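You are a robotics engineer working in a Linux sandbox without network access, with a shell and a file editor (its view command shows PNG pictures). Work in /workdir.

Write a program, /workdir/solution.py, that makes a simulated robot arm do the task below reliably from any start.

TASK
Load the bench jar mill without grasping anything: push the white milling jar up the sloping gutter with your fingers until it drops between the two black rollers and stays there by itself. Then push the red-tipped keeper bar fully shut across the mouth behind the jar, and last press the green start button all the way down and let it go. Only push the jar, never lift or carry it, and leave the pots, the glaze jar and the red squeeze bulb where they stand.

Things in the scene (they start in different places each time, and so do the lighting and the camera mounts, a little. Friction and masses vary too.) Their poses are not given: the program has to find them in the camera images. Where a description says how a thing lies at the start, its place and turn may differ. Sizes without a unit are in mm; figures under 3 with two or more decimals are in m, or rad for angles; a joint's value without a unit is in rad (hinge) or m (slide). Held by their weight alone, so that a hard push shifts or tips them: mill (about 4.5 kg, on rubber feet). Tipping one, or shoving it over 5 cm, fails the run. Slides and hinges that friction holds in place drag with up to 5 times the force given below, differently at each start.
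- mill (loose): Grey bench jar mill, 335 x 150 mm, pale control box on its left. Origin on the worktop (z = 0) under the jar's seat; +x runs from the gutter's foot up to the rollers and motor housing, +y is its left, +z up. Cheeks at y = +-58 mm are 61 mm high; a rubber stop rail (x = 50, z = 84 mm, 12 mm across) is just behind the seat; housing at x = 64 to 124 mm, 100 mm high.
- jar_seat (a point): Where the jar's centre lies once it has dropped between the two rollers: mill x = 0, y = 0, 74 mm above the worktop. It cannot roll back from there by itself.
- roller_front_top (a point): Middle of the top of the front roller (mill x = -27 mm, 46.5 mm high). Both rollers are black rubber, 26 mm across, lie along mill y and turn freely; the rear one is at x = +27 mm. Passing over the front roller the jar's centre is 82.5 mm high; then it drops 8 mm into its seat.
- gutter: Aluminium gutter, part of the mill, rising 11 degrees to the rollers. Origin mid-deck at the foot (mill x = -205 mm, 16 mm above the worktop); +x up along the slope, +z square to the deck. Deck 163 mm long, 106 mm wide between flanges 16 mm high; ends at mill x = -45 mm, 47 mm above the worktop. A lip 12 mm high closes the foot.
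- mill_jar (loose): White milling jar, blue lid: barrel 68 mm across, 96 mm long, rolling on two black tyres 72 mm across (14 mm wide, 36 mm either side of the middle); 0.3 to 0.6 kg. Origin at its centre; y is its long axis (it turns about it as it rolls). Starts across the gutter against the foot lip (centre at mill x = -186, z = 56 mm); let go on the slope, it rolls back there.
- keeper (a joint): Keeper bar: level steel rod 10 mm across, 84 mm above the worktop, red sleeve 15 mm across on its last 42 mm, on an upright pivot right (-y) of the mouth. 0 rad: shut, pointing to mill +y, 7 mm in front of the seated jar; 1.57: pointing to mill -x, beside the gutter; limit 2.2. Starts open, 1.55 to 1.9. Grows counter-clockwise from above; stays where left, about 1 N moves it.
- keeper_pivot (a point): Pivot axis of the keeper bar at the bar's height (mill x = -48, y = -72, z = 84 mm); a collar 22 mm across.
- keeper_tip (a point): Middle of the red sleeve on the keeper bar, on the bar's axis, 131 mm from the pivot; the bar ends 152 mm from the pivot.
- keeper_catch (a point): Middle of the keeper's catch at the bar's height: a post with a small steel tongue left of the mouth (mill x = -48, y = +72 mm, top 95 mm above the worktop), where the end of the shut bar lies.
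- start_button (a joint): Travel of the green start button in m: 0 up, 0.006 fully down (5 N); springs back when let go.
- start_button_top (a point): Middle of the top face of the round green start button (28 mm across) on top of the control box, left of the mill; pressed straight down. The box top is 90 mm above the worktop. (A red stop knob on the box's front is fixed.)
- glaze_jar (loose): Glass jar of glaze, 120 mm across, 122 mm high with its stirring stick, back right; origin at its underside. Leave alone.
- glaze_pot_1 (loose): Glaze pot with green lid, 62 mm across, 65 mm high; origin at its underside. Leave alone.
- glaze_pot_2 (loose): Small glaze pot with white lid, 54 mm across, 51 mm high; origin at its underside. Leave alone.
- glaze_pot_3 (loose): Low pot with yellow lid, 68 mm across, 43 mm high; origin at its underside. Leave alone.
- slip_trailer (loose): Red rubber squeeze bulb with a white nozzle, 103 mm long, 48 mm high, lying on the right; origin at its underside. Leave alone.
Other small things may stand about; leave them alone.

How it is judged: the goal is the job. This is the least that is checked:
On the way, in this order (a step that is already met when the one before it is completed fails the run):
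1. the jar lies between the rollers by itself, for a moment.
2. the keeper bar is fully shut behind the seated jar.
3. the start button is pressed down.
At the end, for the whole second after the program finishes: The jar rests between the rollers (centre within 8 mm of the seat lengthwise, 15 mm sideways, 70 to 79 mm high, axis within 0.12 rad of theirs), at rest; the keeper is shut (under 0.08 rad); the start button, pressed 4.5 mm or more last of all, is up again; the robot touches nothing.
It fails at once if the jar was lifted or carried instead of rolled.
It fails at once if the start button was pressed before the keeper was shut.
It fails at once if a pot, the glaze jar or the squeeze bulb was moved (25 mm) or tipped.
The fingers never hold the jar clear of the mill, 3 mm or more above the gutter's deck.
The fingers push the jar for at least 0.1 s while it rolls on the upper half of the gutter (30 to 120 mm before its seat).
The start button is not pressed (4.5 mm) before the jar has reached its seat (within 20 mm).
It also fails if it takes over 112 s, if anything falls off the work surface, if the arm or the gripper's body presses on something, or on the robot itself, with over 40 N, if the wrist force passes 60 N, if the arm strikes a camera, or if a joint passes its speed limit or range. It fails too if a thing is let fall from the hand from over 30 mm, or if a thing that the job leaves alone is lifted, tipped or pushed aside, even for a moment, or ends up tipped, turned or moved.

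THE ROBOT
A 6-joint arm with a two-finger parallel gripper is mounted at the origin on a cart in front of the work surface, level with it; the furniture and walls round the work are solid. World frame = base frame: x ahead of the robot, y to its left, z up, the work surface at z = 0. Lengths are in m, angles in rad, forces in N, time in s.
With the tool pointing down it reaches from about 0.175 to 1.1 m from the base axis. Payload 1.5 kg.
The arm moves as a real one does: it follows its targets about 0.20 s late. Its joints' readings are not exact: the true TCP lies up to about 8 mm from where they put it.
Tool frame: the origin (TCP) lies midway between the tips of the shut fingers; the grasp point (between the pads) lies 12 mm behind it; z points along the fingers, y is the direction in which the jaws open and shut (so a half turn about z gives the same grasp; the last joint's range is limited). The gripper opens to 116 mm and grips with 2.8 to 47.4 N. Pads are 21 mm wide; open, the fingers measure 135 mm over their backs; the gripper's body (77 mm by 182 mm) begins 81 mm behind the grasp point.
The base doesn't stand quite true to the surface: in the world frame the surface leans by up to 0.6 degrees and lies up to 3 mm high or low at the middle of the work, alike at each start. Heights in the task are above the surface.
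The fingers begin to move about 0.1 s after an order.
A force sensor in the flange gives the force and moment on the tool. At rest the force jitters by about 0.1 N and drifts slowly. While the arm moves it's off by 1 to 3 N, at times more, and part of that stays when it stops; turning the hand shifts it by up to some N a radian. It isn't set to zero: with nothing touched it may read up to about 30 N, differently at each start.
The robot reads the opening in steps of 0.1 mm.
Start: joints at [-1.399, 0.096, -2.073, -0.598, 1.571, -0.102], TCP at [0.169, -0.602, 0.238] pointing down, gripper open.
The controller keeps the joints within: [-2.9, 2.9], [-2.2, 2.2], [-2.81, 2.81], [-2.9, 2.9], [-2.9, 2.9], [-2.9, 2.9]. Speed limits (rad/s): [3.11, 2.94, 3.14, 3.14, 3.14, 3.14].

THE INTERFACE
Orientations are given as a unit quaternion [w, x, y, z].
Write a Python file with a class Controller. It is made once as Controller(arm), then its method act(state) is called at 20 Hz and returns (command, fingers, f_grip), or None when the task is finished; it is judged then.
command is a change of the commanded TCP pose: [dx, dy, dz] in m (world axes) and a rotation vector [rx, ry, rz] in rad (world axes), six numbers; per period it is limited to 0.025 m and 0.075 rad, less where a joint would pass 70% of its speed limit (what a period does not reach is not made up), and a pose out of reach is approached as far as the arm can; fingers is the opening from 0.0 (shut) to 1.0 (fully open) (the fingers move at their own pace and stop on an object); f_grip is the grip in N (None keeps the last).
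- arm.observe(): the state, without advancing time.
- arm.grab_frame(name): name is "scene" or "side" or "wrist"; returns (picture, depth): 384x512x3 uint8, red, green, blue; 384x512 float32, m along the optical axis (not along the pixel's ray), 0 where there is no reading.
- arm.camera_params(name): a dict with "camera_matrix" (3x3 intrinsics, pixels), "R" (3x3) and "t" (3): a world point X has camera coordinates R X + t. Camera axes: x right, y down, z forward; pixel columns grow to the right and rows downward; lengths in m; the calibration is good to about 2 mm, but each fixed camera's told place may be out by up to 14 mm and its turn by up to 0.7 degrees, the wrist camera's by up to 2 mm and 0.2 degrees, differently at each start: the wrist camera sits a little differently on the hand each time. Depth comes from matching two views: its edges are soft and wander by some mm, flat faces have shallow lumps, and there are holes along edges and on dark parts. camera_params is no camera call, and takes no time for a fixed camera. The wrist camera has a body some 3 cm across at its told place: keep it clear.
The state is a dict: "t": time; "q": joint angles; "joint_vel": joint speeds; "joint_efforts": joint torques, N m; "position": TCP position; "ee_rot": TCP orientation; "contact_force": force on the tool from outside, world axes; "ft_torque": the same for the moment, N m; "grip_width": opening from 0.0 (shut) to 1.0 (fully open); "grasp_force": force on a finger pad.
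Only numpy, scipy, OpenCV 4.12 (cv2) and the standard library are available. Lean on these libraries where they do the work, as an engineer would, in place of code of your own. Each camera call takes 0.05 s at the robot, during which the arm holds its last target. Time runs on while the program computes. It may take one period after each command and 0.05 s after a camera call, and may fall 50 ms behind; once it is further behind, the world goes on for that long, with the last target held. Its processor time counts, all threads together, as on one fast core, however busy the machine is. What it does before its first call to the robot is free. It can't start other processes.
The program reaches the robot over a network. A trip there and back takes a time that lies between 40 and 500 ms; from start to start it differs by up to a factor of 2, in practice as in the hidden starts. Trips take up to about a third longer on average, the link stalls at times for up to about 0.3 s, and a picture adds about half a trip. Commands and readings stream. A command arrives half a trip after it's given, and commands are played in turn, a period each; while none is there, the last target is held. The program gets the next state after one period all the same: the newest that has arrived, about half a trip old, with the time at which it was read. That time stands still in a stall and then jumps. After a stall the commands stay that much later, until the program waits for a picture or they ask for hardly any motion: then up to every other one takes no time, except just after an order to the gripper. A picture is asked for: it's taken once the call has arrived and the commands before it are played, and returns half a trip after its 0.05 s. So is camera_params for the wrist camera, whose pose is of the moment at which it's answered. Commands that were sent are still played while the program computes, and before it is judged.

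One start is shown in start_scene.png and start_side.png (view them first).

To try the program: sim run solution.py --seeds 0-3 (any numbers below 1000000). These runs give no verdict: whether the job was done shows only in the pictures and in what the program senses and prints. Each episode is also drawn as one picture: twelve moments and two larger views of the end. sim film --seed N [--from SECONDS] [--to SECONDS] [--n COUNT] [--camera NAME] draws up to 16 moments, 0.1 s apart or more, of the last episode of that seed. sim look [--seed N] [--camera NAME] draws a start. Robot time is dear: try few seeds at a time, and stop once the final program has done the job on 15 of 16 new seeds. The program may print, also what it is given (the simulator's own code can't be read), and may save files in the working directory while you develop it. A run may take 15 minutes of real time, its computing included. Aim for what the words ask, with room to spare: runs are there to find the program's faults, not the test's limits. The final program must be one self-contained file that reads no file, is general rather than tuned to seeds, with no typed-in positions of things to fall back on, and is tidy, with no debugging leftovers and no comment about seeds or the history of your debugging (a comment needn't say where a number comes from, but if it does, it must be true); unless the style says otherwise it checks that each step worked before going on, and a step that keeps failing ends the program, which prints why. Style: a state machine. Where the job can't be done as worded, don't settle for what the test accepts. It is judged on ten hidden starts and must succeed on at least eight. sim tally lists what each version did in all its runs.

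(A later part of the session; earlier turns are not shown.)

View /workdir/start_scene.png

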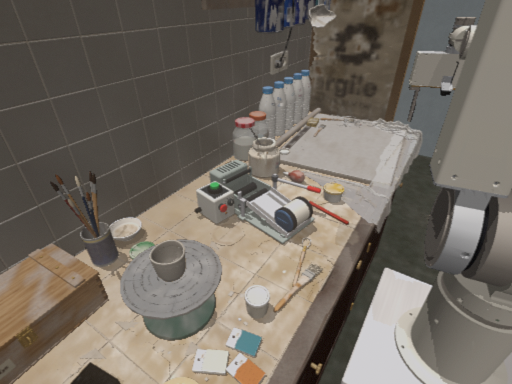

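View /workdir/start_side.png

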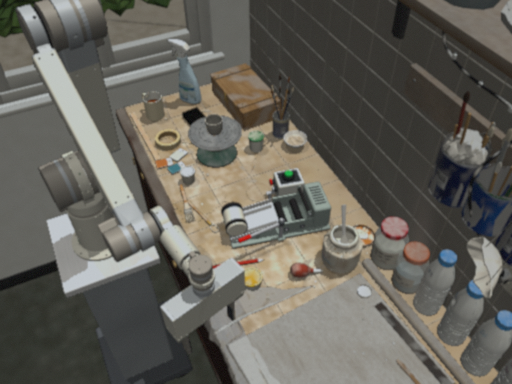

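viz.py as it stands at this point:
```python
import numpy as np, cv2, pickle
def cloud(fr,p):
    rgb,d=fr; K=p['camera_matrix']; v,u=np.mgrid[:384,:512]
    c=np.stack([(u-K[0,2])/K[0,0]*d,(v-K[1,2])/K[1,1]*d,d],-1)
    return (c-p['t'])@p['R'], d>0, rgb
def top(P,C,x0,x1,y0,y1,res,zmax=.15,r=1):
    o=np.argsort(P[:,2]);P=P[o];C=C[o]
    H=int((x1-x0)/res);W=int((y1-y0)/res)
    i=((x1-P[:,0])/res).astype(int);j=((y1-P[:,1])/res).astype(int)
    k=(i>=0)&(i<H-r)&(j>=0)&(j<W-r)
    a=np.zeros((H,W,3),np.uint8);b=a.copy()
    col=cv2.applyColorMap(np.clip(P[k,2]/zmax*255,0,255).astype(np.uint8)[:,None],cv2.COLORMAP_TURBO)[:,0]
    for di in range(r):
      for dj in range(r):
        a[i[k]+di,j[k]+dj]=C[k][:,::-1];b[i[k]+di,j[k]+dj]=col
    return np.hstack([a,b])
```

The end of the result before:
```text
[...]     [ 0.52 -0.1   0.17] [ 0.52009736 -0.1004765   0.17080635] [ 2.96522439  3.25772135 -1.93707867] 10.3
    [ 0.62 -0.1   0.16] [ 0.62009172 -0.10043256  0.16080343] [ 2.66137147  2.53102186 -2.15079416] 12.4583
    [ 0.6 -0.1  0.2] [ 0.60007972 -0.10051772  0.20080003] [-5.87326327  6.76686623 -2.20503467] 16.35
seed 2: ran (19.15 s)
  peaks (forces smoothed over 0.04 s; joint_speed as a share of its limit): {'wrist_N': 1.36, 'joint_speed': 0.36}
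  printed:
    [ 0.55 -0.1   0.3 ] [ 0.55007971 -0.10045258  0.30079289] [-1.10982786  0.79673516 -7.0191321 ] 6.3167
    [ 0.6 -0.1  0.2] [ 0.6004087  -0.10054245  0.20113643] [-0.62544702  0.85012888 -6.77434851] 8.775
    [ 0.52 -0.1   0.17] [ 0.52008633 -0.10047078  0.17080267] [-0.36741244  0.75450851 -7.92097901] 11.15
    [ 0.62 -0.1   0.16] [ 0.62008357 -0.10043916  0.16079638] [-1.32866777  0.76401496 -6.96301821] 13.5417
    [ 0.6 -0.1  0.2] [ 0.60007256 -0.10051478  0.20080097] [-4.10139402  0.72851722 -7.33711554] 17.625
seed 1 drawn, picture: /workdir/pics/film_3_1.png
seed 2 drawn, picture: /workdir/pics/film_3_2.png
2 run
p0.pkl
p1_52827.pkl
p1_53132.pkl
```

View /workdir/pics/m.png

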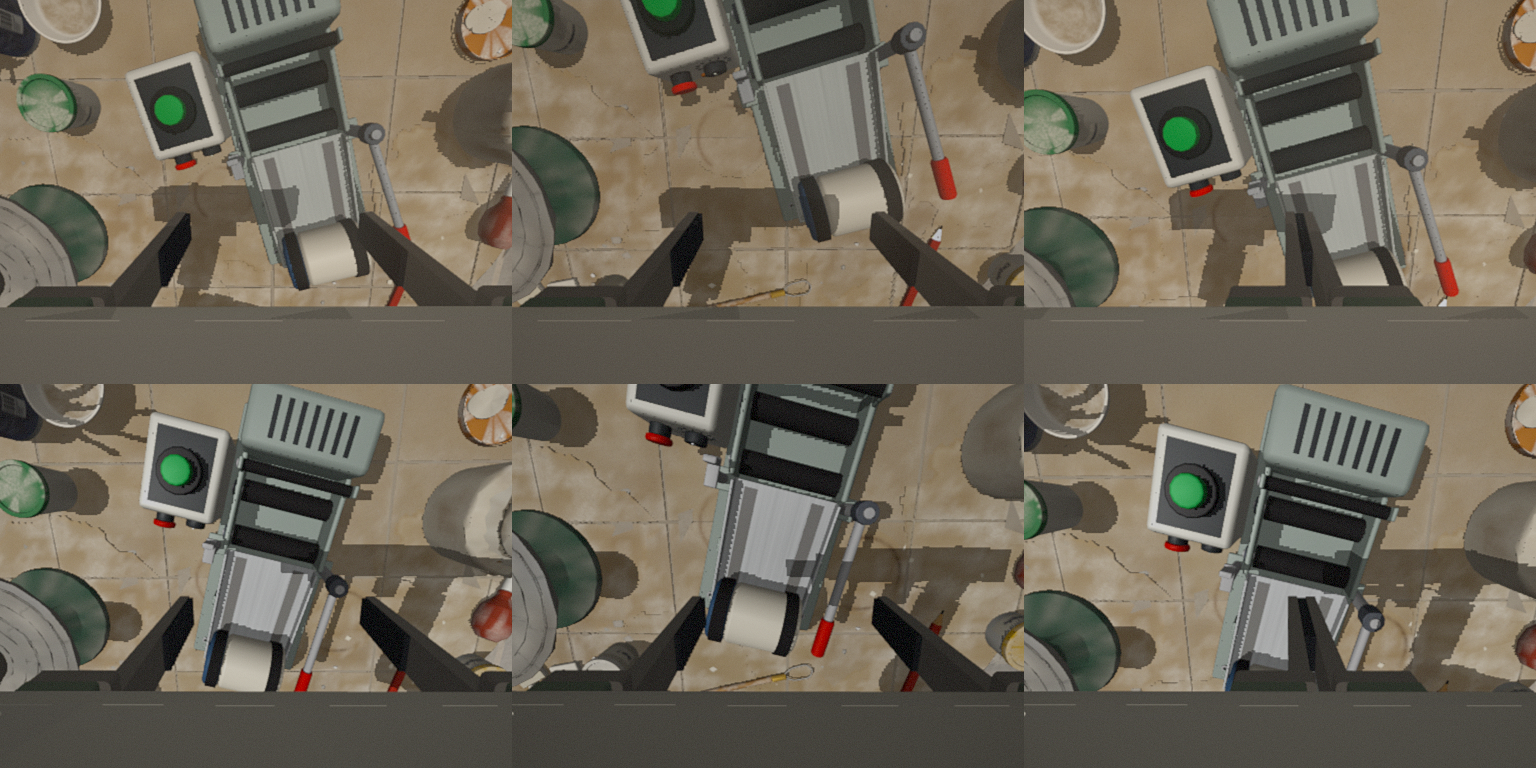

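```bash
cd /workdir; python3 -c "
from viz import *
import glob
from scipy.spatial.transform import Rotation as Rot
o=[]
for f in sorted(glob.glob('data/p1_*')):
    d=pickle.load(open(f,'rb'))
    P,m,C=cloud(*d['w'][1][0]); m&=P[...,2]<.15
    o.append(top(P[m],C[m],.4,.88,-.3,.15,.00075,.12,2))
    for w,st in d['w']+[(d['scene'],None),(d['side'],None)]:
        P,m,C=cloud(*w); c=C.astype(float); g=(c[...,1]>1.7*c[...,0])&(c[...,1]>1.4*c[...,2])&(c[...,1]>50)&m&(P[...,2]>0)
        s=''
        if st:
            R=Rot.from_quat(st['ee_rot'],scalar_first=True); s=R.inv().apply(-w[1]['R'].T@w[1]['t']-st['position'])
        print(g.sum(),np.median(P[g],0).round(4),s)
cv2.imwrite('pics/m.png',np.vstack(o))
# finger shape
for i in (1,3):
  w,st=d['w'][i];P,m,C=cloud(*w);R=Rot.from_quat(st['ee_rot'],scalar_first=True)
  Q=R.inv().apply(P[m]-st['position'])
  for z in np.arange(-.08,.01,.005):
    k=(Q[:,2]>z)&(Q[:,2]<z+.005)&(Q[:,0]<.03)
    if k.sum()>3: print(i,round(z,3),k.sum(),np.percentile(Q[k,0],[3,50,97]).round(4),np.percentile(abs(Q[k,1]),[3,97]).round(4))
"
```

View /workdir/pics/m.png

View /workdir/pics/film_3_2.png

```text
535 [ 0.6821 -0.0033  0.1173] [ 0.07271826 -0.01473024 -0.17821306]
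1184 [ 6.837e-01 -1.000e-04  1.157e-01] [ 0.07272093 -0.01472147 -0.17821189]
769 [ 0.6732 -0.0051  0.1167] [ 0.07272114 -0.01472998 -0.17821066]
1555 [ 0.6841 -0.0014  0.1155] [ 0.07271814 -0.01472069 -0.1782051 ]
766 [ 0.6779 -0.0086  0.117 ] [ 0.07271845 -0.01472576 -0.17821232]
71 [ 0.6796 -0.0035  0.0994] 
50 [ 0.6809 -0.0124  0.0902] 
674 [ 0.6973 -0.0076  0.1159] [ 0.07271759 -0.0147235  -0.17821114]
1103 [ 0.6973 -0.0084  0.1155] [ 0.07271634 -0.01473257 -0.17820213]
19 [0.672  0.1489 0.068 ] [ 0.0727199  -0.01472667 -0.1782101 ]
1185 [ 0.6986 -0.0113  0.1161] [ 0.0727182  -0.01472912 -0.17821208]
767 [ 0.7017 -0.0132  0.1168] [ 0.07271543 -0.01472821 -0.1782082 ]
56 [0.6865 0.0015 0.0959] 
41 [ 0.7061 -0.0027  0.1197] 
1 -0.08 661 [-0.0043  0.006   0.0098] [0.06   0.0741]
1 -0.075 671 [-0.0078  0.0044  0.0097] [0.0602 0.0712]
1 -0.07 639 [-0.0101  0.0028  0.0095] [0.0603 0.0693]
1 -0.065 591 [-0.0104  0.003   0.0098] [0.0601 0.0701]
1 -0.06 724 [-0.0106  0.0016  0.0095] [0.0582 0.0679]
1 -0.055 544 [-0.0118  0.0022  0.0096] [0.0571 0.07  ]
1 -0.05 371 [-0.0139  0.0052  0.0099] [0.057  0.0691]
1 -0.045 366 [-0.0139  0.0043  0.0097] [0.0572 0.069 ]
1 -0.04 340 [-0.0174  0.0038  0.0094] [0.0574 0.0701]
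1 -0.035 330 [-0.0119  0.0043  0.0093] [0.0573 0.0687]
1 -0.03 280 [-0.0101  0.0052  0.0093] [0.0574 0.0692]
1 -0.025 245 [-0.0203  0.003   0.009 ] [0.0574 0.0699]
1 -0.02 205 [-0.0132  0.0043  0.0092] [0.0572 0.0703]
1 -0.015 224 [-0.0174  0.0018  0.0094] [0.0568 0.0748]
1 -0.01 198 [-0.0134  0.0026  0.0095] [0.0566 0.0739]
1 -0.005 101 [-0.0463  0.0044  0.0094] [0.057  0.0765]
1 0.0 48 [-0.027  -0.0012  0.0083] [0.0577 0.0822]
1 0.005 22 [-0.0716 -0.0021  0.0063] [0.0162 0.0807]
3 -0.08 313 [-0.0037  0.009   0.0099] [0.0032 0.0399]
3 -0.075 302 [-0.0076  0.0088  0.0097] [0.0031 0.0413]
3 -0.07 291 [-0.0072  0.0088  0.0097] [0.0027 0.0131]
3 -0.065 266 [-0.0098  0.0087  0.0097] [0.0017 0.0139]
3 -0.06 361 [-0.0097  0.0061  0.0096] [0.0003 0.0125]
3 -0.055 256 [-0.0108  0.0086  0.0096] [0.0002 0.0115]
3 -0.05 164 [-0.0154  0.0089  0.0097] [0.0003 0.0128]
3 -0.045 139 [-0.013   0.0088  0.0098] [0.0004 0.0157]
3 -0.04 159 [-0.017   0.0089  0.0097] [0.0002 0.0207]
3 -0.035 134 [-0.0054  0.0091  0.0099] [0.0005 0.0139]
3 -0.03 119 [-0.0019  0.0091  0.0102] [0.0003 0.0119]
3 -0.025 101 [-0.0076  0.009   0.0103] [0.0004 0.0148]
3 -0.02 80 [-0.0006  0.0089  0.0102] [0.0008 0.0136]
3 -0.015 87 [-0.0384  0.0088  0.0101] [0.0012 0.0465]
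3 -0.01 68 [-0.0009  0.0086  0.0098] [0.0004 0.0108]
3 -0.005 34 [-0.0612  0.0079  0.0095] [0.0013 0.1528]
3 0.0 27 [-0.0661  0.0061  0.0086] [0.0006 0.1857]
3 0.005 10 [-0.0572 -0.0031  0.0062] [0.0018 0.1521]
```

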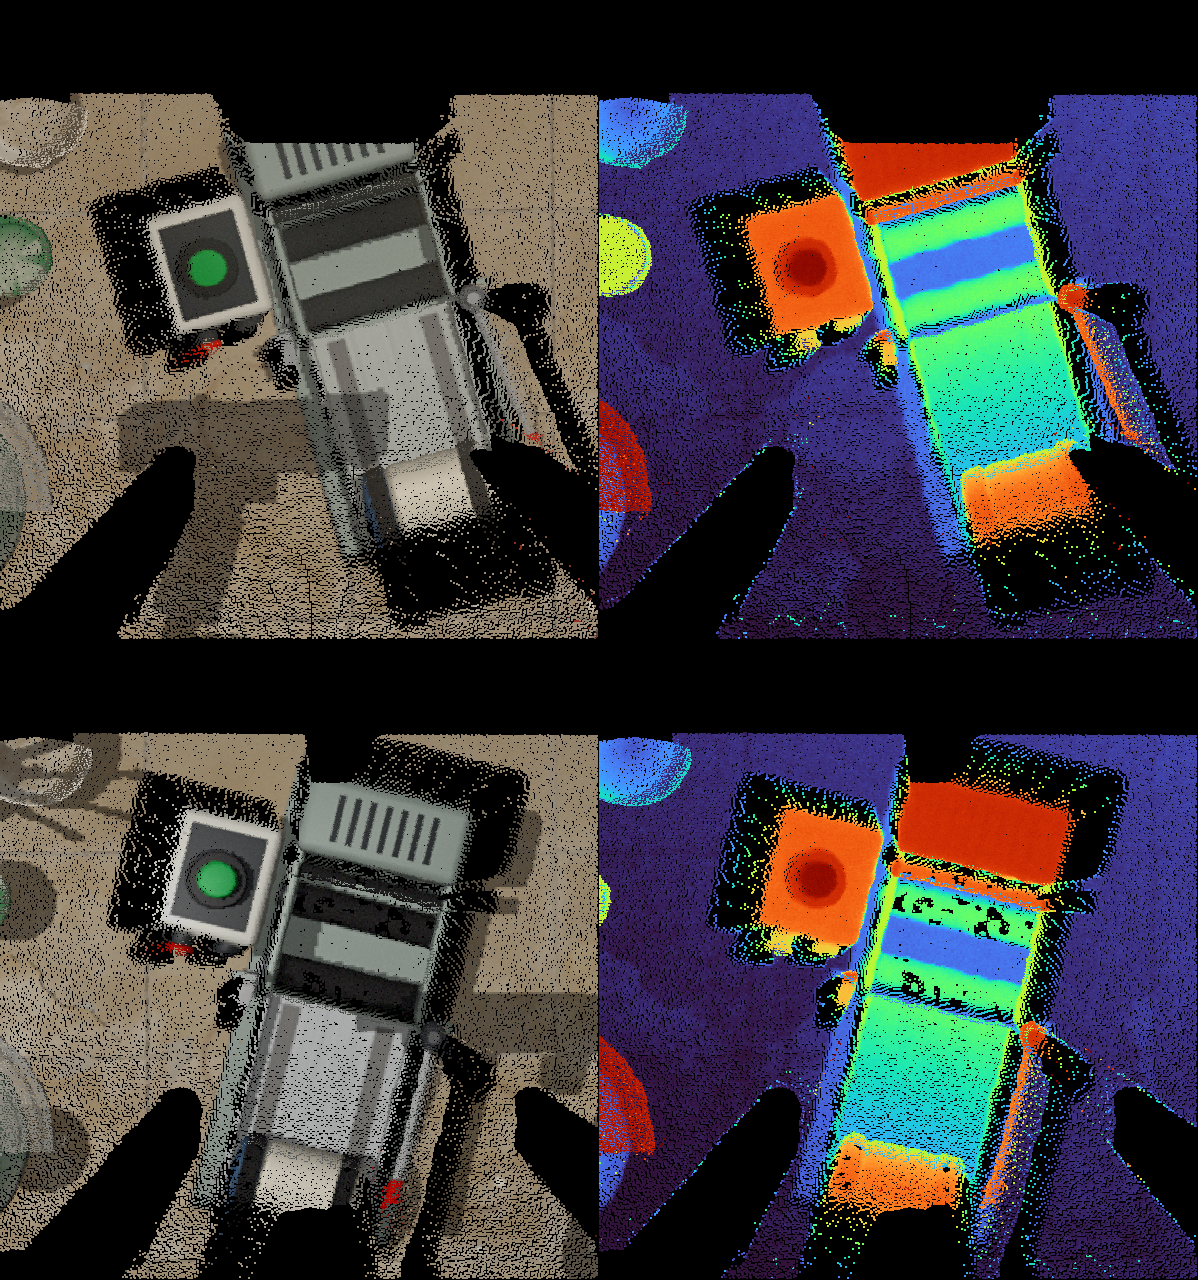

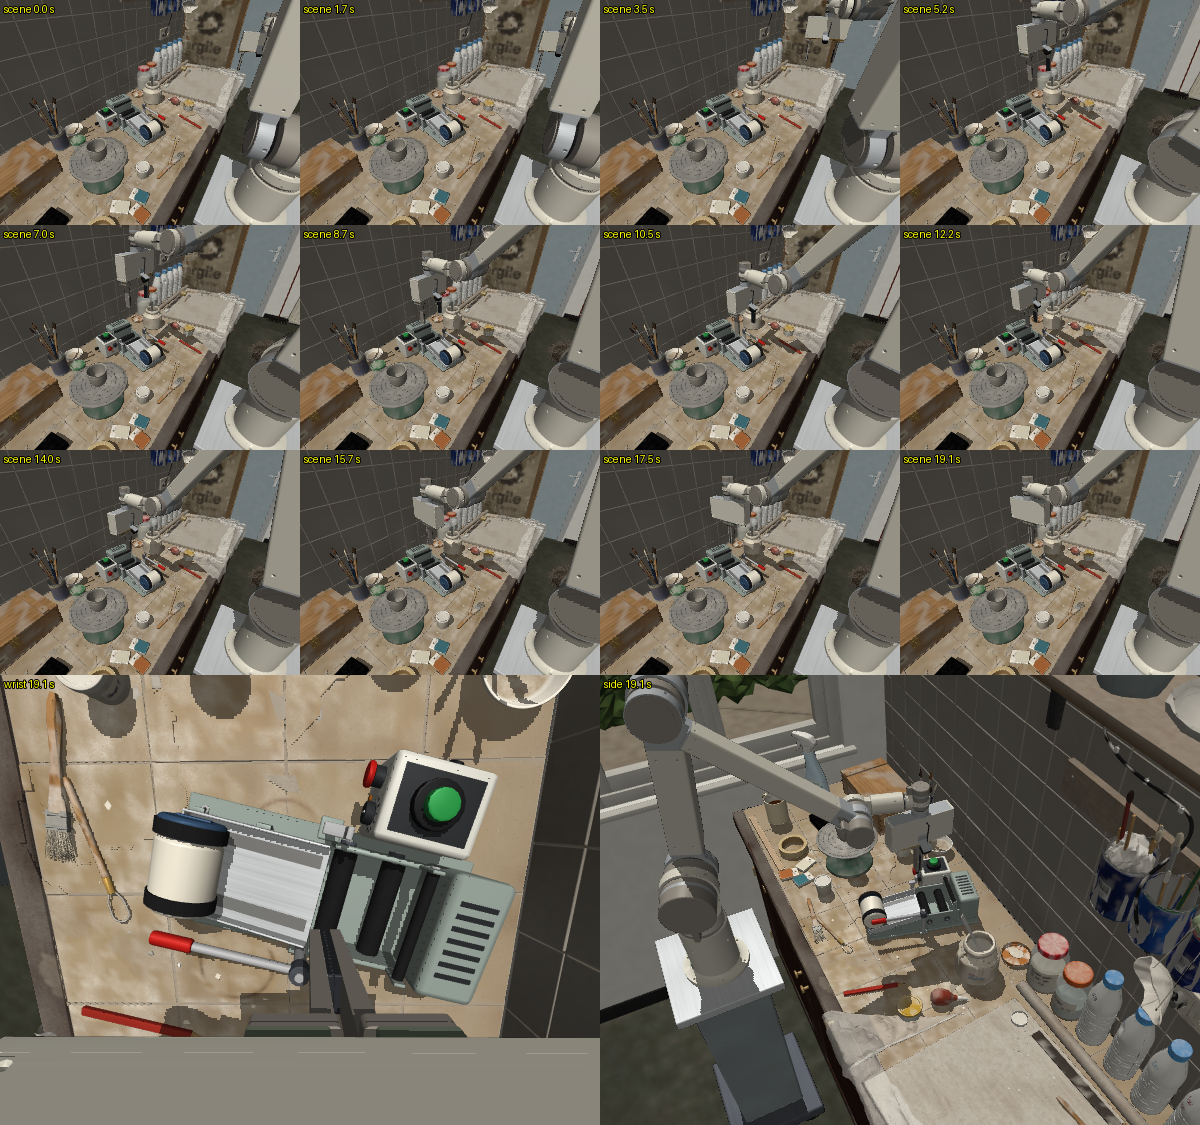

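```bash
cd /workdir; cat > perc.py <<'E'
import cv2
import numpy as np
from scipy import ndimage, optimize
from scipy.spatial.transform import Rotation

SLOPE = np.radians(11)

def deck_height(x):
    return 0.016 + (x + 0.205) * np.tan(SLOPE)

def mill_height(x, y):
    z = np.zeros(np.shape(x))
    def block(x0, x1, y0, y1, top):
        np.maximum(z, np.where((x > x0) & (x < x1) & (y > y0) & (y < y1), top, 0), out=z)
    block(-0.210, 0.125, -0.075, 0.075, 0.012)
    block(-0.205, -0.045, -0.053, 0.053, deck_height(x))
    for s in (-1, 1):
        block(-0.205, -0.045, s*.0545-.0015, s*.0545+.0015, deck_height(x)+.016)
        block(-0.045, 0.064, s*.058-.003, s*.058+.003, .061)
        block(s*.027-.013, s*.027+.013, -.055, .055, .0335+np.sqrt(np.maximum(.013**2-(x-s*.027)**2,0)))
    block(.044,.056,-.06,.06,.089)
    block(.064,.124,-.06,.06,.1)
    block(-.059,-.037,-.083,-.061,.095)
    block(0,.08,.075,.145,.09)
    return z
E
cat > t1.py <<'E'
from viz import *
from perc import *
import glob
def plane(P):
    Q=P[abs(P[:,2])<.025][::7];A=np.c_[Q[:,:2],np.ones(len(Q))]
    c=optimize.least_squares(lambda c:A@c-Q[:,2],[0,0,np.median(Q[:,2])],jac=lambda c:A,loss='cauchy',f_scale=.001).x
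    return c
gx,gy=np.meshgrid(np.arange(-.3,.2,.001),np.arange(-.2,.2,.001),indexing='ij')
M=mill_height(gx,gy)
o=[]
for f,p0 in zip(sorted(glob.glob('data/p1_*')),[(.685,-.118,.28),(.645,-.112,-.23)]):
    d=pickle.load(open(f,'rb'));PP=[];CC=[]
    for w,st in d['w']:
        P,m,C=cloud(*w);m&=P[...,2]<.13;P=P[m];C=C[m];c=plane(P);P[:,2]-=P[:,:2]@c[:2]+c[2]
        def loc(p,P): return Rotation.from_euler('z',-p[2]).apply(P-[p[0],p[1],0])
        p=p0
        for s in(5,2):
            L=loc(p,P);Q=P[(L[:,0]>-.13)&(L[:,0]<.14)&(abs(L[:,1])<.07)][::3];B=ndimage.gaussian_filter(M,s)
            def r(p):
                L=loc(p,Q);return ndimage.map_coordinates(B,[(L[:,0]+.3)*1e3,(L[:,1]+.2)*1e3],order=1)-L[:,2]
            p=optimize.least_squares(r,p,loss='cauchy',f_scale=.004,x_scale=[1,1,10]).x
        L=loc(p,P);cc=C.astype(float);g=(cc[...,1]>1.7*cc[...,0])&(cc[...,1]>1.4*cc[...,2])&(cc[...,1]>50)&(L[:,2]>.1)
        print(p.round(4),c.round(4),(c@[p[0],p[1],1]).round(4),np.median(abs(r(p))).round(4),L[g].mean(0).round(4) if g.any() else '')
        PP.append(L);CC.append(C)
    o.append(np.hstack([top(PP[i],CC[i],-.25,.15,-.12,.18,.0007,.12,2) for i in (1,4)]))
cv2.imwrite('pics/m.png',np.vstack(o))
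E
python3 t1.py
```

View /workdir/pics/m.png

```text
[ 0.6838 -0.121   0.2802] [ 0.0126 -0.0077 -0.0031] 0.0064 0.0017 [0.0284 0.1116 0.1119]
[ 0.6832 -0.1213  0.2854] [ 0.011  -0.0073 -0.003 ] 0.0054 0.0015 [0.0287 0.111  0.1117]
[ 0.6849 -0.1212  0.2758] [ 0.0132 -0.0079 -0.0032] 0.0068 0.0011 [0.0185 0.1131 0.1106]
[ 0.6833 -0.1211  0.2912] [ 0.0103 -0.0071 -0.0024] 0.0055 0.0015 [0.0294 0.1103 0.1112]
[ 0.6821 -0.1228  0.2908] [ 0.0113 -0.0089 -0.0032] 0.0056 0.0019 [0.029  0.1108 0.1119]
[ 0.6485 -0.116  -0.2363] [ 0.0137 -0.0103 -0.0048] 0.0053 0.0015 [0.0273 0.1125 0.1115]
[ 0.6479 -0.1153 -0.2366] [ 0.0117 -0.0096 -0.0044] 0.0044 0.0014 [0.0274 0.1116 0.1118]
[ 0.6487 -0.1162 -0.2428] [ 0.0128 -0.0103 -0.0041] 0.0054 0.0015 
[ 0.6478 -0.1152 -0.2372] [ 0.0116 -0.0095 -0.0044] 0.0042 0.0015 [0.0274 0.1113 0.112 ]
[ 0.6484 -0.1154 -0.2361] [ 0.0134 -0.0085 -0.0052] 0.0045 0.0015 [0.0282 0.1115 0.1119]
```

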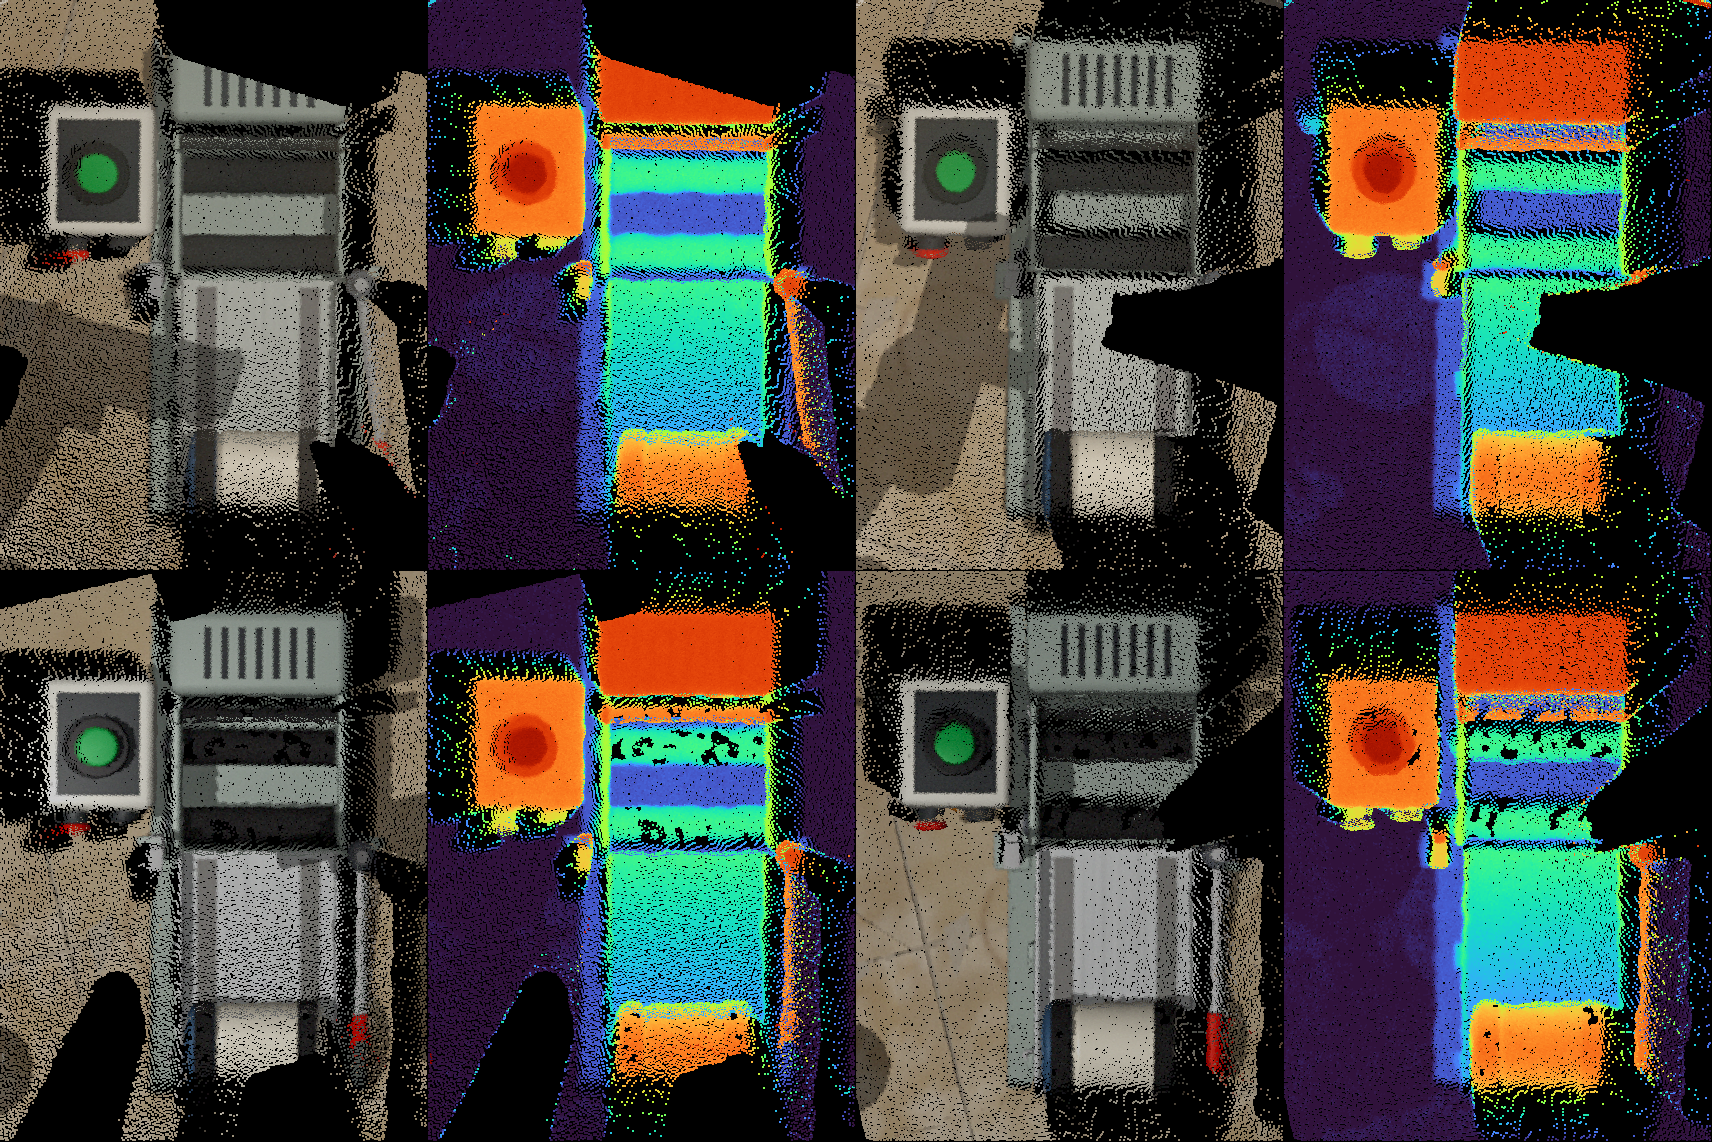

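```bash
cd /workdir; cat > solution.py <<'E'
"""Load the bench jar mill: roll the jar into its seat, shut the keeper, press start.

The mill is found by fitting a height model to depth pictures, roughly with the fixed
cameras and then exactly with the wrist camera. All motions are planned in the mill's
frame and made with shut fingers. Lengths are in m, angles in rad, forces in N.
"""
from collections import Counter

import cv2
import numpy as np
from scipy import ndimage, optimize
from scipy.spatial.transform import Rotation

PERIOD = 0.05
X_AXIS, Y_AXIS, Z_AXIS = np.eye(3)

# The mill, in its own frame.
SLOPE = np.radians(11)
BARREL_RADIUS = 0.034
JAR_AT_FOOT = np.array([-0.186, 0.0, 0.056])
JAR_AT_DECK_END = np.array([-0.052, 0.0, 0.0823])
JAR_PAST_CREST = np.array([-0.012, 0.0, 0.081])
JAR_SEAT = np.array([0.0, 0.0, 0.074])
KEEPER_PIVOT = np.array([-0.048, -0.072, 0.084])
KEEPER_ROD_RADIUS = 0.005
SLEEVE_REACH = 0.131
BOX_CENTRE = np.array([0.030, 0.110])
BOX_TOP = 0.090
BUTTON_TRAVEL = 0.006

# The hand, in the tool frame. A box is (centre, half size).
FINGER_THICKNESS = 0.009
HAND_BOXES = (((0.0, 0.0, -0.150), (0.039, 0.091, 0.057)),
              ((0.073, -0.015, -0.178), (0.020, 0.020, 0.020)))

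# The plan, in the mill's frame.
VIEWPOINT = np.array([-0.080, 0.045, 0.200])
CLEAR_HEIGHT = 0.150
TRANSIT_HEIGHT = 0.280
PUSH_LEAN = np.radians(20)
PUSH_OFFSET = np.array([-0.038, 0.0, -0.020])   # from the jar's centre to the TCP
SWEEP_RADIUS = 0.090
SWEEP_HEIGHT = 0.070
KEEPER_SHUT = 0.04
BLOCKED_FORCE = 15.0
KEEPER_STOP_FORCE = 10.0
BUTTON_STOP_FORCE = 8.0
MAX_TRIES = 3


class Failure(Exception):
    """The job cannot go on; the message says why."""


class Pose:
    """A frame's place and turn in the world."""

    def __init__(self, origin, rotation):
        self.origin, self.rotation = np.array(origin, float), rotation

    def to_world(self, points):
        return self.rotation.apply(points) + self.origin

    def to_local(self, points):
        return (points - self.origin) @ self.rotation.as_matrix()

    def shifted(self, x, y, yaw):
        return Pose(self.to_world([x, y, 0.0]), self.rotation * Rotation.from_euler("z", yaw))


def tool_pose(state):
    return Pose(state["position"], Rotation.from_quat(np.roll(state["ee_rot"], -1)))


# ---------------------------------------------------------------- perception

class View:
    """One camera picture, with a world point and a world ray for every pixel."""

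    def __init__(self, frame, camera, tool):
        picture, depth = frame
        rotation = np.asarray(camera["R"])
        rows, columns = np.indices(depth.shape)
        pixels = np.dstack([columns, rows, np.ones(depth.shape)])
        self.eye = -rotation.T @ camera["t"]
        self.rays = pixels @ (np.linalg.inv(camera["camera_matrix"]).T @ rotation)
        self.points = self.eye + self.rays * depth[..., None]
        self.hsv = cv2.cvtColor(picture, cv2.COLOR_RGB2HSV)
        x, y, z = np.moveaxis(tool.to_local(self.points), -1, 0)
        fingers = (abs(x) < 0.020) & (abs(y) < 0.016) & (z < 0.005)
        body = (abs(x) < 0.060) & (abs(y) < 0.110) & (z < -0.070)
        self.valid = (depth > 0) & ~fingers & ~body
        self.cloud = self.points[self.valid]

    def blobs(self, hue, mill):
        """Yield (middle ray, height) in the mill's frame for each vivid patch of a hue."""
        hue_error = abs((self.hsv[..., 0].astype(int) - hue + 90) % 180 - 90)
        tolerance = 8 if hue == RED else 20
        mask = (hue_error <= tolerance) & (self.hsv[..., 1] > 110) & (self.hsv[..., 2] > 35)
        count, labels, stats, _ = cv2.connectedComponentsWithStats(mask.astype(np.uint8))
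        for label in range(1, count):
            if stats[label, cv2.CC_STAT_AREA] < 100:
                continue
            outline = cv2.convexHull(cv2.findNonZero((labels == label).astype(np.uint8)))
            patch = cv2.fillConvexPoly(np.zeros(mask.shape, np.uint8), outline, 1) > 0
            points = mill.to_local(self.points[patch & self.valid])
            if len(points) >= 15:
                yield mill.rotation.inv().apply(self.rays[patch].mean(0)), np.median(points[:, 2])

    def ray_at_height(self, ray, height, mill):
        eye = mill.to_local(self.eye)
        return eye + ray * (height - eye[2]) / ray[2]


RED, GREEN = 0, 68


def fit_worktop(cloud):
    """A frame lying on the worktop as it appears in this cloud."""
    points = cloud[abs(cloud[:, 2]) < 0.03][::8]
    if len(points) < 200:
        return None
    design = np.c_[points[:, :2], np.ones(len(points))]
    a, b, c = optimize.least_squares(
        lambda p: design @ p - points[:, 2], [0, 0, np.median(points[:, 2])],
        jac=lambda p: design.copy(), loss="cauchy", f_scale=0.002).x
    return Pose([0, 0, c], Rotation.from_rotvec([b, -a, 0]))


class MillModel:
    """The mill's heights seen from above, and the fitting of them to point clouds."""

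    CELL = 0.001
    HALF_SIZE = 0.25
    SEARCH_CELL = 0.005
    SEARCH_CORNER = np.array([-0.1, -1.2])
    SEARCH_SHAPE = (280, 480)

    def __init__(self):
        axis = np.arange(-self.HALF_SIZE, self.HALF_SIZE + self.CELL / 2, self.CELL)
        x, y = np.meshgrid(axis, axis, indexing="ij")

        def block(x0, x1, y0, y1, top):
            return np.where((x >= x0) & (x <= x1) & (y >= y0) & (y <= y1), top, 0.0)

        def cylinder(at_x, at_z, radius, half_length):
            top = at_z + np.sqrt(np.maximum(radius ** 2 - (x - at_x) ** 2, 0))
            return block(at_x - radius, at_x + radius, -half_length, half_length, top)

        deck = 0.016 + (x + 0.205) * np.tan(SLOPE)
        parts = [
            block(-0.2105, 0.1255, -0.0755, 0.0755, 0.012),                          # base
            block(-0.2055, -0.0445, -0.0555, 0.0555, deck + 0.016 * (abs(y) > 0.0535)),
            block(-0.0445, 0.0645, -0.0605, 0.0605, 0.061 * (abs(y) > 0.0555)),      # cheeks
            cylinder(-0.027, 0.0335, 0.0131, 0.0535),                                # rollers
            cylinder(0.027, 0.0335, 0.0131, 0.0535),
            cylinder(0.050, 0.084, 0.0061, 0.0605),                                  # stop rail
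            block(0.0635, 0.1245, -0.0605, 0.0605, 0.100),                           # housing
            block(-0.0155, 0.0755, 0.0735, 0.1465, BOX_TOP),                         # control box
            0.097 * (np.hypot(x - KEEPER_PIVOT[0], y - KEEPER_PIVOT[1]) < 0.011),
        ]
        # Depth pictures make raised parts look a little wider than they are.
        self.heights = ndimage.grey_dilation(np.max(parts, axis=0), size=3)
        self.blurred = [ndimage.gaussian_filter(self.heights, sigma) for sigma in (8, 4, 2)]
        jar = cylinder(JAR_AT_FOOT[0], JAR_AT_FOOT[2], BARREL_RADIUS, 0.048)
        stride = round(self.SEARCH_CELL / self.CELL)
        loaded = ndimage.gaussian_filter(np.maximum(self.heights, jar), stride)
        self.template = loaded[::stride, ::stride].astype(np.float32)

    def height_at(self, points, heights=None):
        cells = (points[:, :2].T + self.HALF_SIZE) / self.CELL
        return ndimage.map_coordinates(self.heights if heights is None else heights, cells, order=1)

    def search(self, clouds):
        """The mill's rough pose, by template matching over every place and turn; or None."""
        levelled = [top.to_local(c) for c in clouds if (top := fit_worktop(c)) is not None]
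        if not levelled:
            return None
        points = np.vstack(levelled)
        points = points[(points[:, 2] > -0.02) & (points[:, 2] < 0.20)]
        edges = [corner + self.SEARCH_CELL * (np.arange(n + 1) - 0.5)
                 for corner, n in zip(self.SEARCH_CORNER, self.SEARCH_SHAPE)]
        count = np.histogramdd(points[:, :2], edges)[0]
        total = np.histogramdd(points[:, :2], edges, weights=points[:, 2])[0]
        heights = (total / np.maximum(count, 1)).astype(np.float32)
        seen = (count > 0).astype(np.float32)

        # Each seen cell under the template scores 1 - (height error / tolerance) ** 2.
        tolerance, middle = 0.03, len(self.template) // 2
        best_score, best = 0.15, None
        for degrees in range(-180, 180, 5):
            turn = cv2.getRotationMatrix2D((middle, middle), degrees, 1)
            model = cv2.warpAffine(self.template, turn, self.template.shape)
            mask = (model > 1e-4).astype(np.float32)
            terms = ((seen, mask * (tolerance ** 2 - model ** 2)),
                     (heights, 2 * model), (heights ** 2, -mask))
            scores = sum(cv2.matchTemplate(a, b, cv2.TM_CCORR) for a, b in terms)
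            _, score, _, (column, row) = cv2.minMaxLoc(scores / (mask.sum() * tolerance ** 2))
            if score > best_score:
                place = self.SEARCH_CORNER + self.SEARCH_CELL * (np.array([row, column]) + middle)
                best_score = score
                best = Pose([*place, 0], Rotation.from_euler("z", degrees, degrees=True))
        return best

    def refine(self, cloud, guess):
        """The mill's exact pose from a close view, or None if the model does not fit."""
        worktop = fit_worktop(cloud)
        if worktop is None:
            return None
        yaw = (worktop.rotation.inv() * guess.rotation).as_euler("ZYX")[0]
        pose = worktop.shifted(*worktop.to_local(guess.origin)[:2], yaw)
        for heights, scale in zip(self.blurred, (0.015, 0.008, 0.004)):
            x, y, z = pose.to_local(cloud).T
            points = cloud[(abs(x) < 0.14) & (y > -0.085) & (y < 0.16) & (z < 0.104)][::5]
            if len(points) < 1000:
                return None

            def errors(shift):
                local = pose.shifted(*shift).to_local(points)
                return self.height_at(local, heights) - local[:, 2]

            fit = optimize.least_squares(errors, np.zeros(3), loss="cauchy", f_scale=scale,
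                                         x_scale=[0.01, 0.01, 0.1], ftol=1e-5, max_nfev=40)
            pose = pose.shifted(*fit.x)
        on_mill = self.height_at(pose.to_local(points)) > 0.02
        return pose if np.mean(abs(fit.fun[on_mill]) < 0.004) > 0.5 else None


def find_jar(view, mill, model):
    """The jar's centre in the mill's frame and its skew to the rollers, or None."""
    points = mill.to_local(view.cloud)
    x, y, z = points.T
    points = points[(x > -0.23) & (x < 0.038) & (abs(y) < 0.056) & (z < 0.13)]
    points = points[points[:, 2] > model.height_at(points) + 0.035]
    barrel = points[abs(points[:, 1]) < 0.022]
    if len(barrel) < 200:
        return None
    crown = np.median(barrel[barrel[:, 2] >= np.percentile(barrel[:, 2], 70)], axis=0)

    def errors(p, points):
        across = points[:, 0] - p[0] + p[2] * points[:, 1]
        return np.hypot(across, points[:, 2] - p[1]) - BARREL_RADIUS

    fit = optimize.least_squares(errors, [crown[0], crown[2] - BARREL_RADIUS, 0], args=(barrel,),
                                 loss="cauchy", f_scale=0.001)
    if np.mean(abs(fit.fun) < 0.003) < 0.5:
        return None
    ends = np.percentile(points[abs(errors(fit.x, points)) < 0.004, 1], [2, 98])
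    return np.array([fit.x[0], ends.mean(), fit.x[1]]), fit.x[2]


def is_seated(jar):
    if jar is None:
        return False
    centre, skew = jar
    return bool(np.all(abs(centre - JAR_SEAT) < [0.007, 0.014, 0.005]) and abs(skew) < 0.12)


def find_keeper(view, mill):
    """The keeper's angle, from its red sleeve, or None."""
    for ray, height in view.blobs(RED, mill):
        x, y, _ = view.ray_at_height(ray, KEEPER_PIVOT[2], mill) - KEEPER_PIVOT
        angle = np.arctan2(-x, y)
        if height > 0.05 and abs(np.hypot(x, y) - SLEEVE_REACH) < 0.018 and -0.2 < angle < 2.3:
            return angle
    return None


def find_button(view, mill):
    """The middle of the green button's top in the mill's frame, or None."""
    for ray, height in view.blobs(GREEN, mill):
        top = view.ray_at_height(ray, height, mill)
        if 0 < height - BOX_TOP < 0.04 and np.linalg.norm(top[:2] - BOX_CENTRE) < 0.035:
            return top
    return None


def hand_clearance(hand, cloud):
    """The gap between the hand's body or camera and a cloud, ignoring a few stray points."""
    points = hand.to_local(cloud)
    gaps = np.min([np.linalg.norm(np.maximum(abs(points - centre) - half, 0), axis=1)
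                   for centre, half in HAND_BOXES], axis=0)
    return np.partition(gaps, 5)[5]


# -------------------------------------------------------------------- motion

class Motion:
    """Keeps the commanded pose. Its moves are generators of one command per period."""

    def __init__(self, state):
        self.state = state
        self.target = tool_pose(state)
        self.forces = [state["contact_force"]]
        self.force_zero = state["contact_force"]

    def update(self, state):
        if state["t"] > self.state["t"]:
            self.forces = self.forces[-2:] + [state["contact_force"]]
        self.state = state

    def force(self):
        return self.state["contact_force"] - self.force_zero

    def command(self, origin, rotation):
        change = np.r_[origin - self.target.origin,
                       (rotation * self.target.rotation.inv()).as_rotvec()]
        self.target = Pose(origin, rotation)
        return change

    def hold(self, seconds):
        for _ in range(round(seconds / PERIOD)):
            yield np.zeros(6)

    def settle(self):
        """In free space: wait until the arm is seen at rest, then zero the force reading."""
        still = 0
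        for _ in range(round(2.5 / PERIOD)):
            before = self.state
            yield np.zeros(6)
            if self.state["t"] > before["t"]:
                arrived = np.linalg.norm(self.state["position"] - self.target.origin) < 0.003
                slow = np.linalg.norm(self.state["position"] - before["position"]) < 0.0002
                still = still + 1 if arrived and slow else 0
            if still >= 3:
                break
        self.force_zero = np.mean(self.forces, axis=0)

    def follow(self, waypoints, speed, rotation=None, max_force=np.inf):
        """Follow straight legs with a soft start and stop. False if a force stopped it."""
        start = self.target
        path = np.vstack([start.origin, waypoints])
        distance = np.r_[0, np.cumsum(np.linalg.norm(np.diff(path, axis=0), axis=1))]
        turn = np.zeros(3) if rotation is None else (rotation * start.rotation.inv()).as_rotvec()
        seconds = max(distance[-1] / speed, np.linalg.norm(turn) / 0.8, PERIOD)
        pace = np.convolve(np.ones(int(np.ceil(seconds / PERIOD))), np.hanning(11)[1:-1])
        for share in np.cumsum(pace) / pace.sum():
            if np.linalg.norm(self.force()) > max_force:
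                return False
            origin = np.array([np.interp(share * distance[-1], distance, c) for c in path.T])
            yield self.command(origin, Rotation.from_rotvec(share * turn) * start.rotation)
        return True

    def press(self, direction, max_travel, stop_force):
        """Creep along a direction until it is resisted. False if it never is."""
        step = 0.002 * PERIOD
        for period in range(round(max_travel / step + 1.0 / PERIOD)):
            if -self.force() @ direction > stop_force:
                return True
            advance = step if period * step < max_travel else 0.0
            yield self.command(self.target.origin + advance * direction, self.target.rotation)
        return False


# ------------------------------------------------------------- state machine

class Controller:
    """Each state is a generator that yields commands and returns the next state.

    locate -> approach -> inspect -> push_jar | shut_keeper | press_button -> inspect ...
    Every action ends in inspect, which checks its result and picks what is left to do.
    """

    def __init__(self, arm):
        self.arm = arm
        self.model = MillModel()
        self.motion = None
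        self.mill = self.surroundings = None
        self.jar = self.keeper = self.button = None
        self.pressed = False
        self.tries = Counter()
        self.commands = self.run()

    def act(self, state):
        if self.motion is None:
            self.motion = Motion(state)
        self.motion.update(state)
        command = next(self.commands, None)
        return None if command is None else (command, 0.0, 30.0)

    def run(self):
        state = self.locate
        try:
            while state is not None:
                state = yield from state()
            print("Done: the jar is seated, the keeper is shut and start was pressed.")
        except Failure as failure:
            print(f"Stopped in {state.__name__}: {failure}.")

    def count_try(self, complaint):
        self.tries[complaint] += 1
        if self.tries[complaint] > MAX_TRIES:
            raise Failure(f"{complaint} after {MAX_TRIES} tries")

    def look(self, camera):
        return View(self.arm.grab_frame(camera), self.arm.camera_params(camera),
                    tool_pose(self.motion.state))

    def hand_rotation(self, lean=0.0, turn=0.0):
        """Fingers down, one finger's back facing up the gutter, camera on the mill's right."""
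        return self.mill.rotation * Rotation.from_euler("xzy", [np.pi, turn - np.pi / 2, -lean])

    def go(self, waypoints, speed, rotation=None, max_force=np.inf):
        """Follow waypoints given in the mill's frame."""
        return self.motion.follow(self.mill.to_world(waypoints), speed, rotation, max_force)

    def here(self):
        return self.mill.to_local(self.motion.target.origin)

    def rise(self):
        yield from self.go([*self.here()[:2], CLEAR_HEIGHT], 0.12)

    def descend_to(self, point, rotation):
        """Cross above a point and go down to it. False if something is in the way."""
        yield from self.go([*point[:2], CLEAR_HEIGHT], 0.18, rotation)
        yield from self.motion.settle()
        return (yield from self.go(point, 0.05, max_force=8.0))

    def locate(self):
        """Find the mill roughly with the fixed cameras."""
        self.count_try("the mill was not found")
        yield from self.motion.hold(PERIOD)
        clouds = [self.look(camera).cloud for camera in ("scene", "side")]
        if self.surroundings is None:
            self.surroundings = np.vstack(clouds)
        self.mill = self.model.search(clouds)
        return self.locate if self.mill is None else self.approach

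    def approach(self):
        """Cross to the mill above the things on the worktop."""
        yield from self.go([[*self.here()[:2], TRANSIT_HEIGHT], [*VIEWPOINT[:2], TRANSIT_HEIGHT]],
                           0.25, self.hand_rotation())
        return self.inspect

    def inspect(self):
        """Measure mill, jar, keeper and button from above, and choose the next step."""
        yield from self.go(VIEWPOINT, 0.18, self.hand_rotation())
        yield from self.motion.settle()
        view = self.look("wrist")
        self.motion.target = tool_pose(self.arm.observe())
        mill = self.model.refine(view.cloud, self.mill)
        if mill is None:
            return self.locate
        self.mill = mill
        self.jar = find_jar(view, mill, self.model)
        self.keeper = find_keeper(view, mill)
        self.button = find_button(view, mill)
        for name, found in (("jar", self.jar), ("keeper", self.keeper), ("button", self.button)):
            if found is None:
                self.count_try(f"the {name} was not seen")
                return self.inspect
        if not is_seated(self.jar):
            return self.push_jar
        if self.keeper > KEEPER_SHUT:
            return self.shut_keeper
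        return None if self.pressed else self.press_button

    def push_jar(self):
        """Roll the jar up the gutter and over the front roller with the back of a finger.

        The hand leans back to touch the barrel below its axis, where the finger's
        friction hinders the rolling least.
        """
        self.count_try("the jar is not in its seat")
        centre = self.jar[0]
        offset = PUSH_OFFSET + np.clip(centre[1], -0.005, 0.005) * Y_AXIS
        foot, deck_end, crest = offset + [JAR_AT_FOOT, JAR_AT_DECK_END, JAR_PAST_CREST]
        behind = foot - 0.018 * X_AXIS
        if (yield from self.descend_to(behind, self.hand_rotation(lean=PUSH_LEAN))):
            rolled = yield from self.go([foot, deck_end, crest], 0.028, max_force=BLOCKED_FORCE)
            if rolled:
                yield from self.motion.settle()
            if rolled and is_seated(find_jar(self.look("wrist"), self.mill, self.model)):
                yield from self.go(crest - 0.012 * X_AXIS, 0.06)
            else:
                print("The jar did not drop in; easing it back down the gutter.")
                below = [p for p in (deck_end, foot) if p[0] < self.here()[0]]
                yield from self.go(below + [behind], 0.05)
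        yield from self.rise()
        return self.inspect

    def shut_keeper(self):
        """Sweep the bar round its pivot, then press it gently against its stop."""
        self.count_try("the keeper is not shut")
        contact = KEEPER_ROD_RADIUS + FINGER_THICKNESS
        first = self.keeper + np.arcsin((contact + 0.018) / SWEEP_RADIUS)
        last = np.arcsin((contact + 0.003) / SWEEP_RADIUS)
        angles = np.linspace(first, last, 40)
        arc = np.c_[KEEPER_PIVOT[0] - SWEEP_RADIUS * np.sin(angles),
                    KEEPER_PIVOT[1] + SWEEP_RADIUS * np.cos(angles),
                    np.full(len(angles), SWEEP_HEIGHT)]
        if (yield from self.descend_to(arc[0], self.hand_rotation())):
            if (yield from self.go(arc, 0.04, max_force=BLOCKED_FORCE)):
                yield from self.motion.press(self.mill.rotation.apply(X_AXIS), 0.009,
                                             KEEPER_STOP_FORCE)
            backwards = np.cross(Z_AXIS, self.here() - KEEPER_PIVOT) / SWEEP_RADIUS
            yield from self.go(self.here() + 0.012 * backwards, 0.06)
        yield from self.rise()
        return self.inspect

    def press_button(self):
        """Press the button until it bottoms, and let it go."""
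        self.count_try("the start button did not go all the way down")
        gap = 0.004
        if (yield from self.descend_to(self.button + gap * Z_AXIS, self.roomy_rotation(self.button))):
            yield from self.motion.settle()
            resisted = yield from self.motion.press(self.mill.rotation.apply(-Z_AXIS),
                                                    gap + BUTTON_TRAVEL + 0.006, BUTTON_STOP_FORCE)
            depth = self.button[2] - self.mill.to_local(self.motion.state["position"])[2]
            self.pressed = resisted and depth > BUTTON_TRAVEL - 0.0025
        yield from self.rise()
        return self.inspect

    def roomy_rotation(self, point):
        """The least turn of the hand that keeps it well clear of the surroundings at a point."""
        origin = self.mill.to_world(point)
        rotations = [self.hand_rotation(turn=np.radians(degrees))
                     for degrees in sorted(range(-45, 106, 15), key=abs)]
        return max(rotations,
                   key=lambda r: min(hand_clearance(Pose(origin, r), self.surroundings), 0.04))
E
cat > dbg_tail.py <<'E'

import pickle
_Base = Controller
class Controller(_Base):
    def __init__(s, arm):
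        super().__init__(arm); s.log=[]; s.shots=[]; s.name=''; s.key=None
        for n in ('locate','approach','inspect','push_jar','shut_keeper','press_button','confirm'):
            if hasattr(s,n): s.wrap(n)
    def wrap(s,n):
        f=getattr(s,n)
        def g():
            s.name=n; i=len(s.log); t0=s.motion.state['t']
            r=yield from f()
            if n=='inspect':
                mm=lambda v: None if v is None else (np.array(v)*1e3).round(1)
                print('insp t=%.1f'%s.motion.state['t'],mm(s.mill.origin),'%.3f'%s.mill.rotation.as_euler('ZYX')[0],'jar',s.jar and (mm(s.jar[0]).tolist(),round(float(s.jar[1]),3)),'keep',s.keeper and round(s.keeper,3),'btn',mm(s.button))
            elif n=='locate': print('loc',s.mill and (s.mill.origin.round(3),s.mill.rotation.as_euler('ZYX')[0].round(3)), s.key)
            elif n!='approach' and len(s.log)>i: print('  ',n,'maxF %.1f'%max(np.linalg.norm(l[4]) for l in s.log[i:]))
            return r
        g.__name__=n; setattr(s,n,g)
    def roomy_rotation(s,p):
        r=super().roomy_rotation(p); o=s.mill.to_world(p)
        print('   turn %.0f clr %.3f (unturned %.3f)'%(np.degrees((r*s.hand_rotation().inv()).as_rotvec()[2]),hand_clearance(Pose(o,r),s.surroundings),hand_clearance(Pose(o,s.hand_rotation()),s.surroundings)))
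        return r
    def look(s,c):
        f,p=s.arm.grab_frame(c),s.arm.camera_params(c)
        if s.key is None: s.key=int(abs(p['t'][0])*1e6)
        s.shots.append((c,s.name,f,p,s.motion.state))
        return View(f,p,tool_pose(s.motion.state))
    def act(s,st):
        r=super().act(st)
        if s.mill: s.log.append((s.name,st['t'],s.here(),s.mill.to_local(st['position']),s.mill.rotation.inv().apply(s.motion.force()),st['q']))
        if r is None: pickle.dump((s.log,s.shots),open('/workdir/data/r_%d.pkl'%s.key,'wb'))
        return r
E
cat > t2.py <<'E'
from solution import *
import pickle,glob,time
m=MillModel()
for f in sorted(glob.glob('data/p1_*')):
    d=pickle.load(open(f,'rb'));t=time.process_time()
    g=m.search([View(*d[n],tool_pose(d['log'][0])).cloud for n in('scene','side')]);print(g.origin,g.rotation.as_euler('ZYX'),time.process_time()-t)
    for w,st in d['w']:
        t=time.process_time();v=View(*w,tool_pose(st));p=m.refine(v.cloud,g)
        print(p and (p.origin.round(4),p.rotation.as_euler('ZYX').round(4),find_jar(v,p,m),find_keeper(v,p),find_button(v,p)),time.process_time()-t)
E
python3 -c "
import numpy as np; np.set_printoptions(precision=4,suppress=True,legacy='1.25'); exec(open('t2.py').read())"
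```

```text
[ 0.69 -0.12  0.  ] [0.2618 0.     0.    ] 0.7492527759999998
(array([ 0.6854, -0.1223,  0.0066]), array([ 0.2841, -0.0101, -0.0112]), (array([-0.1862,  0.0015,  0.0565]), 0.018619444063542444), 1.6835342899705563, array([0.0286, 0.1119, 0.112 ])) 0.22606821500000018
(array([ 0.6847, -0.1221,  0.0056]), array([ 0.2827, -0.0086, -0.01  ]), (array([-0.1862,  0.002 ,  0.0561]), -0.01630526594950286), 1.707884899830256, array([0.0281, 0.1109, 0.112 ])) 0.41359765999999976
(array([ 0.6847, -0.1216,  0.0069]), array([ 0.2901, -0.0106, -0.0113]), (array([-0.1865,  0.0026,  0.0564]), -0.018286506679588158), 1.6828377098579435, array([0.0211, 0.1117, 0.1113])) 0.36737474300000006
(array([ 0.6847, -0.1224,  0.0056]), array([ 0.2814, -0.008 , -0.0096]), (array([-0.1867, -0.0165,  0.0565]), -0.009095996364859653), 1.6879762895374548, array([0.0282, 0.1109, 0.1119])) 0.41612870000000024
(array([ 0.6835, -0.1237,  0.0058]), array([ 0.2899, -0.0081, -0.0121]), (array([-0.1859,  0.0035,  0.0566]), -0.03376772556045844), None, array([0.028 , 0.1109, 0.1123])) 0.39652751099999994
[ 0.65  -0.105  0.   ] [-0.2618  0.      0.    ] 0.8828708669999998
(array([ 0.6492, -0.1172,  0.0054]), array([-0.2414, -0.0155, -0.0068]), (array([-0.186 ,  0.0014,  0.0564]), 0.003798564868418141), 1.5672970267775017, array([0.0272, 0.1122, 0.112 ])) 0.29764572400000056
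(array([ 0.6484, -0.1168,  0.0045]), array([-0.2397, -0.0136, -0.0064]), (array([-0.1867,  0.0025,  0.0563]), 0.002042174783972708), 1.5691222171785972, array([0.0277, 0.1112, 0.1121])) 0.40127549600000023
(array([ 0.6482, -0.1161,  0.0055]), array([-0.2256, -0.0148, -0.0069]), (array([-0.1862,  0.0035,  0.0564]), -0.01047954246491813), 1.5548928156198303, None) 0.4009042039999997
(array([ 0.6484, -0.1163,  0.0043]), array([-0.2403, -0.0132, -0.0063]), None, None, array([0.0279, 0.1105, 0.1122])) 0.4335672749999997
(array([ 0.6501, -0.1166,  0.0046]), array([-0.2316, -0.0149, -0.0053]), (array([-0.1859,  0.0044,  0.0564]), 0.013454262345473327), 1.5686277063297753, array([0.0274, 0.111 , 0.1122])) 0.35004857599999983
```

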